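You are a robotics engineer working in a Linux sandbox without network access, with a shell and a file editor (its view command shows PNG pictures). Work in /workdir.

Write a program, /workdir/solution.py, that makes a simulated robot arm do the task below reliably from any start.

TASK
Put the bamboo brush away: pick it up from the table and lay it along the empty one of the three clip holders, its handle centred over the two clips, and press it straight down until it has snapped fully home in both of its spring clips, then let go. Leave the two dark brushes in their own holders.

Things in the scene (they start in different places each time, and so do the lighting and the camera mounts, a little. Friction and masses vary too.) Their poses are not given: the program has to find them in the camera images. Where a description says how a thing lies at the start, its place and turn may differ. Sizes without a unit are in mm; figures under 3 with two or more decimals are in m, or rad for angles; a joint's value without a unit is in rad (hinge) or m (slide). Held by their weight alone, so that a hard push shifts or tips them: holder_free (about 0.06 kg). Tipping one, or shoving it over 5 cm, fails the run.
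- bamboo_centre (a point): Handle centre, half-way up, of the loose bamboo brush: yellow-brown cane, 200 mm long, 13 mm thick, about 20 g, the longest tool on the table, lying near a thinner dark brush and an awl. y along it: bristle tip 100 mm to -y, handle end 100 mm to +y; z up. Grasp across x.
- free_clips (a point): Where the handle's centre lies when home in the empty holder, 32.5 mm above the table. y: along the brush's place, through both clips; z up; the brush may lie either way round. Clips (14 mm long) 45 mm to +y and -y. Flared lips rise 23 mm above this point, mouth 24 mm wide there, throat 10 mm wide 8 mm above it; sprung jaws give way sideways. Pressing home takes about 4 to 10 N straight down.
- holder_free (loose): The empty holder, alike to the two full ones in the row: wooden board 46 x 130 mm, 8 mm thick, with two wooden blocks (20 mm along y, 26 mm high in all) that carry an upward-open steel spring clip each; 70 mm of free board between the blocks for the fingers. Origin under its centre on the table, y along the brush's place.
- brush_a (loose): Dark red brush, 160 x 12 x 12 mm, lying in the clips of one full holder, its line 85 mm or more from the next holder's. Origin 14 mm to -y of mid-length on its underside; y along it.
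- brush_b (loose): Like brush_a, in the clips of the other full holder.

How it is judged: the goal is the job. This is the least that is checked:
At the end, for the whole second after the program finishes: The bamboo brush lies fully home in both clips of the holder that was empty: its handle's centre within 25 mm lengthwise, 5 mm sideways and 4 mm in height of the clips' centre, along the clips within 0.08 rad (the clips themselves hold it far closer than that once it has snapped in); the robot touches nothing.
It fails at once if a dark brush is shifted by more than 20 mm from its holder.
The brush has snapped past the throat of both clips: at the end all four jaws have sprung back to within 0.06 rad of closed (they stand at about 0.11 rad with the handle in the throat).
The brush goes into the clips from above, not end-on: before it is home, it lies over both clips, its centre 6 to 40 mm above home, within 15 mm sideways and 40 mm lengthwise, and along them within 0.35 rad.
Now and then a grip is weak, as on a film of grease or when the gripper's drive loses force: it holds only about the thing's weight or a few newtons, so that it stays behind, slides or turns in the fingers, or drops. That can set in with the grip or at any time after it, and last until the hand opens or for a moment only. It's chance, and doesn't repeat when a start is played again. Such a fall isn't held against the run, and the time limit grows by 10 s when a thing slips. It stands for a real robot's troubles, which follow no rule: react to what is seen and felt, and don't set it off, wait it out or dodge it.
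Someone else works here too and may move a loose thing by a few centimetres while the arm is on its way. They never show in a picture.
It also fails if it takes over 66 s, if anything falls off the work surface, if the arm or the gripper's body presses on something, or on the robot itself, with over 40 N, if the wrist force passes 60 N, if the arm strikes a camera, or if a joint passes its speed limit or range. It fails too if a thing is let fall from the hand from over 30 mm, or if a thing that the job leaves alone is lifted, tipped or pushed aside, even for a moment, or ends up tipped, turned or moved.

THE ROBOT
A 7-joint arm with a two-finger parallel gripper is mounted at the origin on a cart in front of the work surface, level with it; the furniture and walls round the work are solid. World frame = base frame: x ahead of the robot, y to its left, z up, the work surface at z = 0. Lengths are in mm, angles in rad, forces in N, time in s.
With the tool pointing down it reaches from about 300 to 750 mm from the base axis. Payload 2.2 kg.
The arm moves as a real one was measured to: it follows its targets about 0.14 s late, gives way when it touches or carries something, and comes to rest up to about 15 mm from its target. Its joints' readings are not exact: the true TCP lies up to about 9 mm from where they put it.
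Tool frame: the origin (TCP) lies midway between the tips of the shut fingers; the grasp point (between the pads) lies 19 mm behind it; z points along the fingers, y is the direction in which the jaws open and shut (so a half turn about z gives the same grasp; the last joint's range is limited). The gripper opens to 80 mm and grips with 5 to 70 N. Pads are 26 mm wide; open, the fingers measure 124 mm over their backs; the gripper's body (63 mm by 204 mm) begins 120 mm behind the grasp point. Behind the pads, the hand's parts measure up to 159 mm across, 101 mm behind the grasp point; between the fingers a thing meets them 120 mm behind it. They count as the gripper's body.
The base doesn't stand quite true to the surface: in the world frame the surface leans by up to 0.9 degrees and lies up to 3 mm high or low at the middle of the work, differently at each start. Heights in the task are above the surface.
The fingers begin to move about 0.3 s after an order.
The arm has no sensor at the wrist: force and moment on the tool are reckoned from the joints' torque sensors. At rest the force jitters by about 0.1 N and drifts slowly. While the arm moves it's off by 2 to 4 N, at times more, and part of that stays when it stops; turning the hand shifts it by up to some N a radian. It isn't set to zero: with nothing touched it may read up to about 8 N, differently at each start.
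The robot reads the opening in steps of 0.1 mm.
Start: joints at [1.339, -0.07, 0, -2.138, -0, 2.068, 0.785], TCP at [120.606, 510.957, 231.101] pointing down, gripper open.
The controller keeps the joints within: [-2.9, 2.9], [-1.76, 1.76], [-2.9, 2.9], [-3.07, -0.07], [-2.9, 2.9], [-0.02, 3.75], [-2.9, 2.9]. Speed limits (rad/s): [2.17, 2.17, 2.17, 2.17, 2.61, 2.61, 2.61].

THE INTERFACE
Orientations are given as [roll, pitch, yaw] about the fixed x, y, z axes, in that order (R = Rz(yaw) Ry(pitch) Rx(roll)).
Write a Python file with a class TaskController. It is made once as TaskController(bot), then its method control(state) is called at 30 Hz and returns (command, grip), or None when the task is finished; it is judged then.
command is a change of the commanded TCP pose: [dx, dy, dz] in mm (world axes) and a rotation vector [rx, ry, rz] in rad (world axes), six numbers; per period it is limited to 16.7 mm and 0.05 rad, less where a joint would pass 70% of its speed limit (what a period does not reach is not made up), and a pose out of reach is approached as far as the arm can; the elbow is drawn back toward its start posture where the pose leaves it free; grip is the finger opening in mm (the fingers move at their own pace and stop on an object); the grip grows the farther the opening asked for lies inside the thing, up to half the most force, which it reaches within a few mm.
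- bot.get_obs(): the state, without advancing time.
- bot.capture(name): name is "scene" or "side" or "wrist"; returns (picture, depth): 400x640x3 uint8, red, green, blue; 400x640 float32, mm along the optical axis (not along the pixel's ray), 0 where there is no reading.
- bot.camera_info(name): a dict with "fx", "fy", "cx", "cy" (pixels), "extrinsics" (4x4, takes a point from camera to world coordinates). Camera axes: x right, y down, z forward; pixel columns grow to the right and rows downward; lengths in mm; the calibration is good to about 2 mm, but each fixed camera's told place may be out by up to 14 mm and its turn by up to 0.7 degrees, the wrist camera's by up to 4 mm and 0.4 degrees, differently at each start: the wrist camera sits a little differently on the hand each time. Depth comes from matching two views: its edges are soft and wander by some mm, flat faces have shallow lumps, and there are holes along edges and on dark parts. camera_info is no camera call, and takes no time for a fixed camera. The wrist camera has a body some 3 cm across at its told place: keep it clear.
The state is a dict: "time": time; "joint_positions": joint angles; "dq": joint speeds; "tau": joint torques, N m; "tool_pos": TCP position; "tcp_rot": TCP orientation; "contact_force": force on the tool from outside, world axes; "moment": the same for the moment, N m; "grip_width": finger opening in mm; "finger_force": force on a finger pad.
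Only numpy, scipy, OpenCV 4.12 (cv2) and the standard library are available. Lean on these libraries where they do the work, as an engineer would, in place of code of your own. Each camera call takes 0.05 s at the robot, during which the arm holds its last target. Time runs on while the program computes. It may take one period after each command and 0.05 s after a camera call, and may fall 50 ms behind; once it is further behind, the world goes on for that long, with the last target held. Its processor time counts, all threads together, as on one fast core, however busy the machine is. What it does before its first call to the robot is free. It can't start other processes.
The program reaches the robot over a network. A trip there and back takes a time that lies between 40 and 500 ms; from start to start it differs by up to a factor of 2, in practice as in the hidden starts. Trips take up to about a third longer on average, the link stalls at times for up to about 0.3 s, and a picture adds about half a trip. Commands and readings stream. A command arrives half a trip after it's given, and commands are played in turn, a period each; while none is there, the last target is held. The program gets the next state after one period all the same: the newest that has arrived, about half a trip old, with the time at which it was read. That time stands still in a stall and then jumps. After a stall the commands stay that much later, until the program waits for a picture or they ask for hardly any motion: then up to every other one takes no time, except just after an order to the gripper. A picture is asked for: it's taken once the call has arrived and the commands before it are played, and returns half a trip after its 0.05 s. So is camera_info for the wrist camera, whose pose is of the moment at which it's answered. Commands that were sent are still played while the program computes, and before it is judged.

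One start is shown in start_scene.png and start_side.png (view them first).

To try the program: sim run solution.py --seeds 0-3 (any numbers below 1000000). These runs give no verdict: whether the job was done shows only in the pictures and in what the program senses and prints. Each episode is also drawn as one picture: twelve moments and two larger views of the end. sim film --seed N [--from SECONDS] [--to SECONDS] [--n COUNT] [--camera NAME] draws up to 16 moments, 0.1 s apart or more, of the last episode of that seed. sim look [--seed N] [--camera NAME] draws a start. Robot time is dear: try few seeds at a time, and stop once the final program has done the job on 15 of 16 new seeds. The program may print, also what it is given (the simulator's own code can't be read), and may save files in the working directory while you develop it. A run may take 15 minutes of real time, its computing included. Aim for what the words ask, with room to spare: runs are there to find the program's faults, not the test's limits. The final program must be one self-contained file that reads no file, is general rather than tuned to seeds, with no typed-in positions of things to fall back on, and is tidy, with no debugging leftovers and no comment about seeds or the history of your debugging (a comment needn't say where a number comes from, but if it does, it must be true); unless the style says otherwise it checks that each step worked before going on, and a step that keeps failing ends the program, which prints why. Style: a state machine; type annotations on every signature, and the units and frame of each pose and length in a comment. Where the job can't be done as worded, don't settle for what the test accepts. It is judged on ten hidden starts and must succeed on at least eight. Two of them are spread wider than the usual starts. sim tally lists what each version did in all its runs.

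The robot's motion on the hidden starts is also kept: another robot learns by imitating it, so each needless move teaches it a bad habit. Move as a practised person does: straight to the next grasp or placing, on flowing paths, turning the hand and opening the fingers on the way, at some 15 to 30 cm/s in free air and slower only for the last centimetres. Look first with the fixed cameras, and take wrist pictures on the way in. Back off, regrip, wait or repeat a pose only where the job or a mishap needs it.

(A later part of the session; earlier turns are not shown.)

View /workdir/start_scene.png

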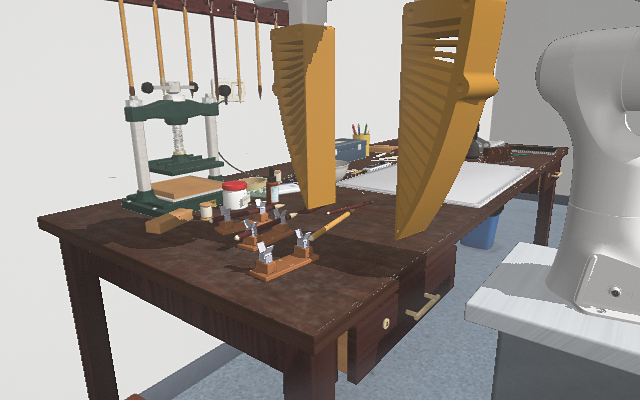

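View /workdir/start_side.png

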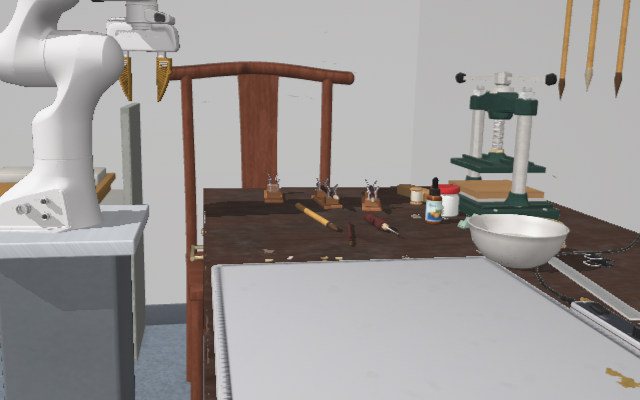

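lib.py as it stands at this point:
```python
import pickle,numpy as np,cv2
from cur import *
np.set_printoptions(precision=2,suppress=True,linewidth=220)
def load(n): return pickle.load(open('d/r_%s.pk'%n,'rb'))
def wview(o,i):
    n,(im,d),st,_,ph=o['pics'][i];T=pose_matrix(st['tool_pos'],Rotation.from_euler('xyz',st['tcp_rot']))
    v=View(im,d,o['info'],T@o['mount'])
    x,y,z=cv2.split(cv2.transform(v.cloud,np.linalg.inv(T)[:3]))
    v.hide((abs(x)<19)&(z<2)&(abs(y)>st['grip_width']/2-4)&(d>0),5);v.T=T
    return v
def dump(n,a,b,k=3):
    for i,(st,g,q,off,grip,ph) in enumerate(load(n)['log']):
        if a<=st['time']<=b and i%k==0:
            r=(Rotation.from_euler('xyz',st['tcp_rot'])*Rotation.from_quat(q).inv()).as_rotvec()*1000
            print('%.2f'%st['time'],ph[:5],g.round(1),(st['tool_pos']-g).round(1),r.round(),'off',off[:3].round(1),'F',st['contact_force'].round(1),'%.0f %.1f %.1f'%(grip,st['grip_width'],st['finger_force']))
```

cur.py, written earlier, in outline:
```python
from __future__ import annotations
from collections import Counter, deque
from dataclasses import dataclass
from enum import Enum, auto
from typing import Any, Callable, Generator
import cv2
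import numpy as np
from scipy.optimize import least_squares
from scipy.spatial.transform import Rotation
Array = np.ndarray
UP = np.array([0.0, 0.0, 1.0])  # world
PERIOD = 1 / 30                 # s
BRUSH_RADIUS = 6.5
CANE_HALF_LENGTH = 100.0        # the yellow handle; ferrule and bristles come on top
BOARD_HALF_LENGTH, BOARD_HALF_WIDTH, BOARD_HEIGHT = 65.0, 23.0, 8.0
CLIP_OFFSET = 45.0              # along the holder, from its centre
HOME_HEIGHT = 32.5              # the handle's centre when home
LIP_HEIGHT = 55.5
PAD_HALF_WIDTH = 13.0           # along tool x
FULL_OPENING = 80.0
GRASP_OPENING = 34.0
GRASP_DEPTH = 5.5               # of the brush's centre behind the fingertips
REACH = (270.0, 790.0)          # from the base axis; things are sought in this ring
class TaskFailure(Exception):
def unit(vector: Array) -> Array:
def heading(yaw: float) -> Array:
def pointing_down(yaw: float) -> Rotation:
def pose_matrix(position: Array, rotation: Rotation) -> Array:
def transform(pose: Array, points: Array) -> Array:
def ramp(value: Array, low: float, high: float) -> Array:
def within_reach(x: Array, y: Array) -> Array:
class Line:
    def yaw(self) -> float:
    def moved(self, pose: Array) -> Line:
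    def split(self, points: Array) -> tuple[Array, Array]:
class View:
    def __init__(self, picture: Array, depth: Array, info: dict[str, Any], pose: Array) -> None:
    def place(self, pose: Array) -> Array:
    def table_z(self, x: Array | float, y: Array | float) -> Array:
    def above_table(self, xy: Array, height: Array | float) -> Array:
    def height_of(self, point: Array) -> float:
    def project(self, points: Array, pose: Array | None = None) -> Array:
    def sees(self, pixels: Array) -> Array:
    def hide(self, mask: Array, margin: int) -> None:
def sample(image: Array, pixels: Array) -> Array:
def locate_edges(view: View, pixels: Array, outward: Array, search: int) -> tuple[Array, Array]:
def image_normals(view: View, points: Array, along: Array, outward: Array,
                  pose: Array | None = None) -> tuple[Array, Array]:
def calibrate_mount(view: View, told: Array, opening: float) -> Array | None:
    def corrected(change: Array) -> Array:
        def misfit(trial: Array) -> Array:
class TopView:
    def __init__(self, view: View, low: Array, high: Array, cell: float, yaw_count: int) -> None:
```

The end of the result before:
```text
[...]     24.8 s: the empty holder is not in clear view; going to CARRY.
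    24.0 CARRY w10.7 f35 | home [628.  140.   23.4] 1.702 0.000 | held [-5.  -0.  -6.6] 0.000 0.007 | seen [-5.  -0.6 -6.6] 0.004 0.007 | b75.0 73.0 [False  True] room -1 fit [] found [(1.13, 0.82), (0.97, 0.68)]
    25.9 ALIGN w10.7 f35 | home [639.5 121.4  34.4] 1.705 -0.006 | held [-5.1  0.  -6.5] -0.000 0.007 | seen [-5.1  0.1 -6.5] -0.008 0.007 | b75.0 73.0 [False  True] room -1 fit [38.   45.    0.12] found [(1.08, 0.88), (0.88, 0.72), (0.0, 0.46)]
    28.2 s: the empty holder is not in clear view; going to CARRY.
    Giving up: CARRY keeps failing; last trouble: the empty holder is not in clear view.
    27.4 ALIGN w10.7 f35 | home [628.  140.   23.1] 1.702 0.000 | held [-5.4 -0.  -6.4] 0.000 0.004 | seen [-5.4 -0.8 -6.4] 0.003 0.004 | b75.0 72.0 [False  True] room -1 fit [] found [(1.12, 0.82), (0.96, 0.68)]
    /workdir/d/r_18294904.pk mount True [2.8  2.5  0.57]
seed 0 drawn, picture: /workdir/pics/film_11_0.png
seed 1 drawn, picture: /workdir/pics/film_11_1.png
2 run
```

```bash
cd /workdir; cat > t3.py <<'E'
from lib import *
import sys
rows=[]
for n,i,h in ((18282169,3,(556.7,231.8,1.423)),(18282169,4,(556.7,231.8,1.423)),(18282169,5,(556.7,231.8,1.423)),(18294904,4,(639.9,121,1.704))):
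    o=load(n);v=wview(o,i);ih=(v.depth>0)&(v.height>61.5);v.hide(ih,5)
    home=Line(v.above_table(np.array(h[:2]),32.5),heading(h[2]))
    r=spot_empty_holder(v,home.centre,np.array([200.,180]));print([(round(a,2),round(b,2),l.centre,l.yaw) for a,b,l in v.found])
    f=fit_holder(v,home);print(f and (f.centre,f.yaw),v.dbg[1:],v.T[:3,3],o['pics'][i][2]['dq'])
    im=v.picture.copy();im[v.hidden]//=2;Y=cv2.applyColorMap((ramp(v.yellow,-.1,.5)*255).astype('u1'),cv2.COLORMAP_TURBO)[...,::-1]
    im=cv2.resize(im[:300,240:480],None,fx=2,fy=2);Y=cv2.resize(Y[:300,240:480],None,fx=2,fy=2)
    for e in v.dbg[0]: cv2.circle(im,(int((e[0]-240)*2+1),int(e[1]*2+1)),1,(0,255,0),-1)
    rows.append(np.vstack([im,Y]))
cv2.imwrite('a.png',np.hstack(rows)[...,::-1])
dump(18282169,9.5,15,4)
E
python3 t3.py
```

View /workdir/a.png

```text
[(0.96, 0.66, array([436.7 , 255.8 ,  38.91]), 1.7016960206944713), (0.0, 0.52, array([556.7 , 231.8 ,  39.77]), 1.4398966328953218)]
(array([556.67, 231.79,  39.77]), 1.4224774361971315) (42, 51, np.float64(0.1709275042654851)) [546.99 177.53  98.18] [ 0. -0.  0. -0.  0. -0. -0.]
[(0.98, 0.77, array([440.7 , 255.8 ,  39.49]), 1.5707963267948966), (0.0, 0.67, array([468.7, 375.8,  40.9]), 0.0)]
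(array([556.86, 231.72,  40.55]), 1.418244139361805) (29, 34, np.float64(0.5750381617744709)) [556.3  232.68  69.82] [-0.    0.   -0.    0.01  0.    0.   -0.  ]
[(0.0, 0.85, array([556.7 , 243.8 ,  41.03]), 1.4398966328953218), (0.98, 0.51, array([440.7 , 259.8 ,  39.84]), 1.5707963267948966)]
(array([557.09, 230.73,  40.91]), 1.421984210192729) (39, 51, np.float64(1.0348673044300651)) [478.13 373.64  70.62] [-0. -0.  0.  0. -0.  0.  0.]
[(1.14, 0.83, array([463.9 , 149.  ,  34.91]), 1.5707963267948966), (0.98, 0.68, array([727.9 , 157.  ,  34.13]), 1.5707963267948966)]
(array([639.84, 121.89,  34.58]), 1.7120282085268868) (27, 33, np.float64(0.3297918682608112)) [639.46 128.64  64.53] [ 0.  0.  0.  0.  0.  0. -0.]
9.57 ALIGN [547.5 181.3 100.1] [-3.4 -8.7 -1.8] [16. -7. 10.] off [-3.8  3.2  0.2] F [-1.2  1.  -2.3] 0 10.7 35.0
10.15 ALIGN [549.1 190.4  99.2] [ -2.2 -12.9  -1. ] [14. -4.  9.] off [-4.   1.6 -0.6] F [-0.3 -0.3 -0.9] 0 10.7 35.0
10.28 ALIGN [552.4 208.7  97.5] [ -5.5 -31.2   0.7] [12. -4. 16.] off [-4.2  0.7 -1.1] F [-0.2 -0.5 -1.1] 0 10.7 35.0
10.42 ALIGN [555.5 225.5  93.8] [ -8.5 -47.2   4.6] [ 7. -3. 20.] off [-4.2  0.3 -1.3] F [-0.3 -0.3 -1.5] 0 10.7 35.0
10.56 ALIGN [557.  233.9  86.4] [ -8.9 -46.9  12.9] [ 3. -2. 17.] off [-4.4  0.1 -1.2] F [-0.   0.5 -1.9] 0 10.7 35.0
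10.69 ALIGN [557.1 234.5  78.9] [ -6.7 -29.5  20.4] [ 1. -2. 10.] off [-4.5  0.1 -1. ] F [ 0.3  2.5 -2.6] 0 10.7 35.0
10.82 ALIGN [557.1 234.5  73.9] [ -4.4 -10.5  22. ] [ 2. -3.  6.] off [-4.9  0.2 -0.7] F [-0.4  1.6 -0.6] 0 10.7 35.0
10.95 ALIGN [557.1 234.5  71. ] [-4.1 -0.9 17.4] [-0.  4.  4.] off [-5.8  0.5 -0.4] F [ 1.   2.4 -3.3] 0 10.7 35.0
11.09 ALIGN [557.1 234.5  71. ] [-4.2  0.5  7.8] [-3. 13.  3.] off [-6.1  0.6 -0.3] F [-0.9  1.1 -2.8] 0 10.7 35.0
11.22 ALIGN [556.8 235.1  71. ] [-3.  -1.2  1.4] [-4. 15.  1.] off [-6.1  0.6 -0.3] F [-0.6  1.3 -3.2] 0 10.7 35.0
11.76 ALIGN [552.8 242.5  71.1] [ 3.7 -9.8 -1.1] [-4. 13. 11.] off [-6.2 -0.4 -0.8] F [-0.3  2.  -2.4] 0 10.7 35.0
11.89 ALIGN [548.  251.4  71.1] [  8.5 -18.6  -1.2] [-4. 13. 57.] off [-6.3 -1.  -1. ] F [-0.1  2.  -2.6] 0 10.7 35.0
12.03 ALIGN [543.2 260.3  71.2] [ 13.1 -26.1  -1.1] [ -3.  13. 130.] off [-6.4 -1.2 -1.2] F [-0.  -0.5 -3.5] 0 10.7 35.0
12.16 ALIGN [538.4 269.1  71.3] [ 16.  -27.8  -0.9] [ -2.  10. 207.] off [-5.9 -1.3 -1.3] F [ 0.4  1.1 -2.6] 0 10.7 35.0
12.28 ALIGN [533.6 278.   71.3] [ 17.2 -26.4  -0.7] [ -2.   7. 280.] off [-5.3 -1.1 -1.3] F [ 0.3  0.7 -2.1] 0 10.7 35.0
12.43 ALIGN [528.8 286.9  71.4] [ 17.3 -23.8  -0.7] [ -4.   5. 333.] off [-4.4 -0.7 -1.4] F [ 2.5  0.6 -3.3] 0 10.7 35.0
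12.56 ALIGN [524.  295.8  71.5] [ 18.  -23.5  -0.7] [ -7.   4. 375.] off [-3.6 -0.3 -1.5] F [ 1.4  1.6 -3.1] 0 10.7 35.0
12.68 ALIGN [519.2 304.6  71.5] [ 19.  -24.6  -0.8] [-11.   3. 411.] off [-2.7  0.2 -1.7] F [ 2.5 -0.5 -2.4] 0 10.7 35.0
12.82 ALIGN [514.4 313.5  71.6] [ 19.4 -24.9  -0.9] [-15.   2. 418.] off [-1.7  0.6 -1.8] F [ 5.2 -1.4 -1.9] 0 10.7 35.0
12.96 ALIGN [509.6 322.4  71.7] [ 19.7 -25.6  -1.1] [-19.   1. 418.] off [-0.8  1.1 -2. ] F [ 5.5 -1.6 -2.3] 0 10.7 35.0
13.08 ALIGN [504.8 331.3  71.7] [ 19.9 -26.9  -1.5] [-23.   0. 413.] off [-0.1  1.3 -2.2] F [ 6.3 -0.7 -1.1] 0 10.7 35.0
13.22 ALIGN [500.  340.1  71.8] [ 19.2 -27.2  -1.9] [-26.  -1. 376.] off [ 0.6  1.5 -2.6] F [ 6.9 -3.7 -2.7] 0 10.7 35.0
13.36 ALIGN [495.2 349.   71.9] [ 18.6 -27.5  -2. ] [-27.  -2. 332.] off [ 1.1  1.6 -3. ] F [ 7.4 -4.  -1.7] 0 10.7 35.0
13.48 ALIGN [490.4 357.9  72. ] [ 18.3 -28.3  -2. ] [-27.  -4. 282.] off [ 1.6  1.7 -3.3] F [ 7.1 -4.3 -2.3] 0 10.7 35.0
13.62 ALIGN [485.7 366.7  72. ] [ 17.1 -28.1  -1.9] [-26.  -6. 202.] off [ 1.9  1.7 -3.6] F [ 9.2 -7.8 -3.6] 0 10.7 35.0
13.76 ALIGN [482.1 373.3  72.1] [ 14.9 -26.3  -1.9] [-26.  -8. 120.] off [ 2.   1.5 -3.9] F [ 8.6 -5.9 -3.8] 0 10.7 35.0
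13.89 ALIGN [479.7 377.7  72.1] [ 11.4 -22.4  -1.9] [-25.  -9.  58.] off [ 1.9  1.3 -4.2] F [ 7.8 -4.8 -1.7] 0 10.7 35.0
14.02 ALIGN [478.4 380.1  72.1] [  7.5 -17.7  -1.9] [-24. -10.  26.] off [ 1.6  0.8 -4.6] F [ 9.  -6.6 -4. ] 0 10.7 35.0
14.15 ALIGN [478.4 380.1  72.1] [  3.2 -12.   -1.9] [-23. -10.  14.] off [ 1.5  0.7 -4.7] F [ 8.  -6.4 -2.7] 0 10.7 35.0
14.28 ALIGN [478.7 379.6  72.1] [ 0.3 -8.  -1.9] [-23. -10.   9.] off [ 1.5  0.7 -4.7] F [ 7.5 -7.4 -2.2] 0 10.7 35.0
14.89 ALIGN [482.7 372.2  72.1] [-4.6  1.5 -1.5] [-21. -11.  -9.] off [ 1.2 -1.9 -5.3] F [ 8.1 -8.6 -2.6] 0 10.7 35.0
```

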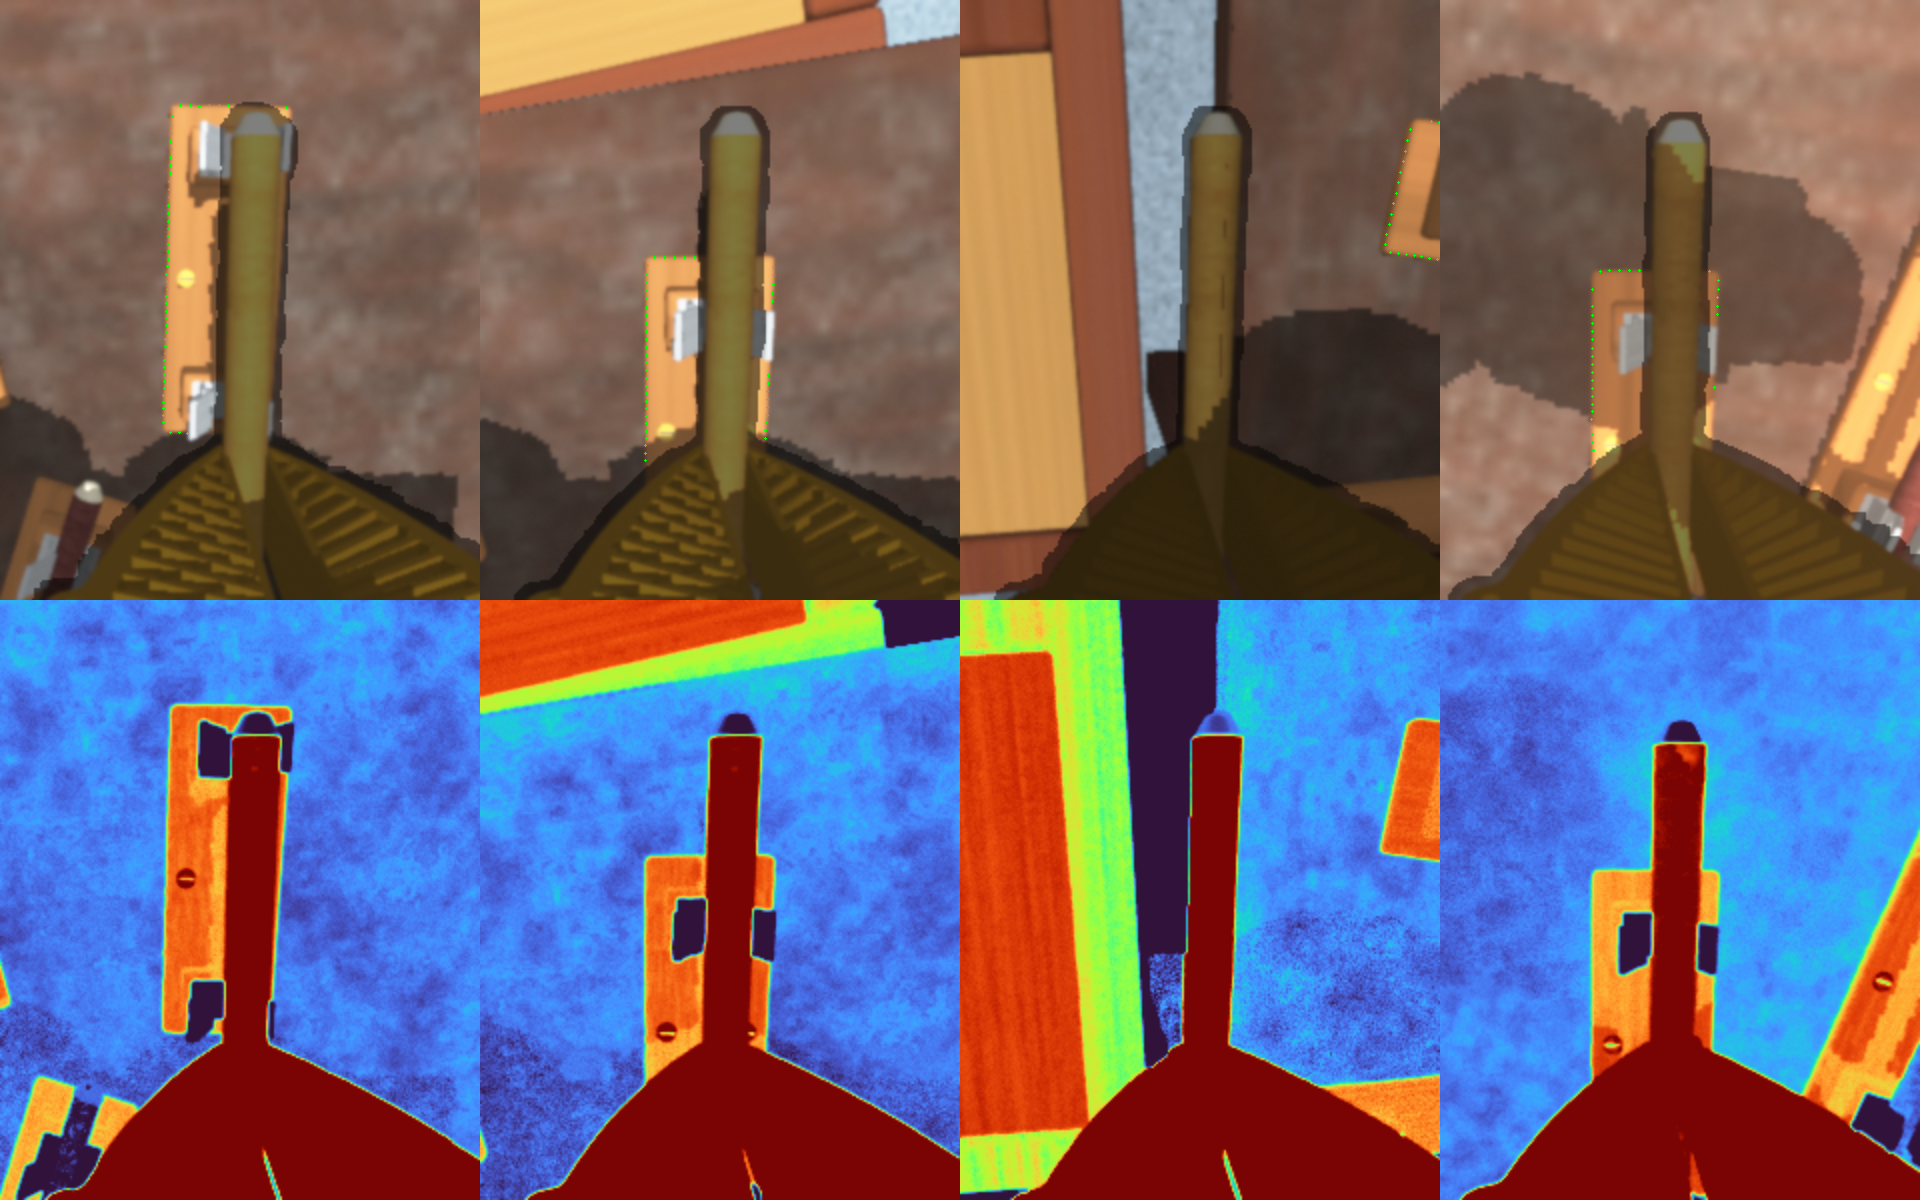

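```bash
cd /workdir; cat > t4.py <<'E'
from lib import *
import cur
for n,ii,h in ((18282169,(3,4,5,6),(556.7,231.8,1.423)),(18294904,(3,4,6,7),(639.9,121,1.704))):
  o=load(n)
  for i in ii:
    if o['pics'][i][0]!='wrist':continue
    v=wview(o,i);ih=(v.depth>0)&(v.height>61.5);v.hide(ih,3)
    home=Line(v.above_table(np.array(h[:2]),32.5),heading(h[2]))
    f=fit_holder(v,home)
    if f is None: continue
    e=v.dbg[0];r=np.c_[(e-v.principal)/v.focal,np.ones(len(e))]@v.pose[:3,:3].T;c=v.pose[:3,3]
    s=np.cross(UP,f.axis);print(n,i,'cam',((c-f.centre)@f.axis).round(),((c-f.centre)@s).round(),f.centre,round(f.yaw,3))
    for z in (8,0):
        P=c+r*((v.table_z(*f.centre[:2])+z-c[2])/r[:,2])[:,None];a=(P-f.centre)@f.axis;b=(P-f.centre)@s
        print('   z',z,[(int(m.sum()),round(float(np.median(w[m])),2)) for m,w in (((b>20)&(abs(a)<60),b),((b<-20)&(abs(a)<60),b),((a>61)&(abs(b)<19),a),((a<-61)&(abs(b)<19),a)) if m.any()])
    P=v.cloud-f.centre;m=(abs(P@f.axis)<25)&(abs(P@s)<18)&~v.hidden&(v.depth>0);print('   board h',np.median(v.height[m]))
E
python3 t4.py
```

```text
18282169 3 cam 20.0 30.0 [556.66 231.8   39.77] 1.423
   z 8 [(41, 23.2), (5, 64.8), (2, -64.14)]
   z 0 [(40, 23.0), (5, 66.12), (2, -66.66)]
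   board h 8.018364
18282169 4 cam 80.0 25.0 [556.9  231.78  40.55] 1.419
   z 8 [(25, 22.82), (13, -22.24), (5, 65.11)]
   z 0 [(25, 22.76), (13, -23.81), (4, 64.59)]
   board h 8.155112
18282169 5 cam 172.0 31.0 [557.09 230.73  40.91] 1.422
   z 8 [(40, 22.72), (32, -22.09), (11, 67.76), (1, -61.19)]
   z 0 [(40, 22.43), (31, -23.87), (10, 64.25), (1, -68.97)]
   board h 8.116139
18282169 6 cam 80.0 26.0 [555.93 231.72  39.96] 1.418
   z 8 [(23, 22.82), (13, -22.22), (4, 65.15)]
   z 0 [(23, 22.71), (13, -23.82), (4, 64.64)]
   board h 8.110762
18294904 3 cam 40.0 19.0 [639.9  121.01  34.24] 1.704
   z 8 [(39, 23.01), (5, 65.17)]
   z 0 [(39, 23.13), (5, 65.91)]
   board h 8.050117
18294904 4 cam 81.0 19.0 [639.7  121.86  34.58] 1.711
   z 8 [(20, 22.74), (12, -22.38), (5, 65.76)]
   z 0 [(20, 22.87), (12, -23.76), (4, 65.25)]
   board h 8.0265665
18294904 6 cam 47.0 13.0 [639.52 121.33  34.34] 1.705
   z 8 [(39, 23.01), (8, 65.13)]
   z 0 [(38, 23.3), (8, 65.67)]
   board h 7.9697413
18294904 7 cam 78.0 25.0 [639.59 121.77  34.55] 1.704
   z 8 [(21, 22.85), (13, -22.22), (5, 65.59)]
   z 0 [(21, 22.78), (13, -23.75), (4, 65.2)]
   board h 7.9363117
```

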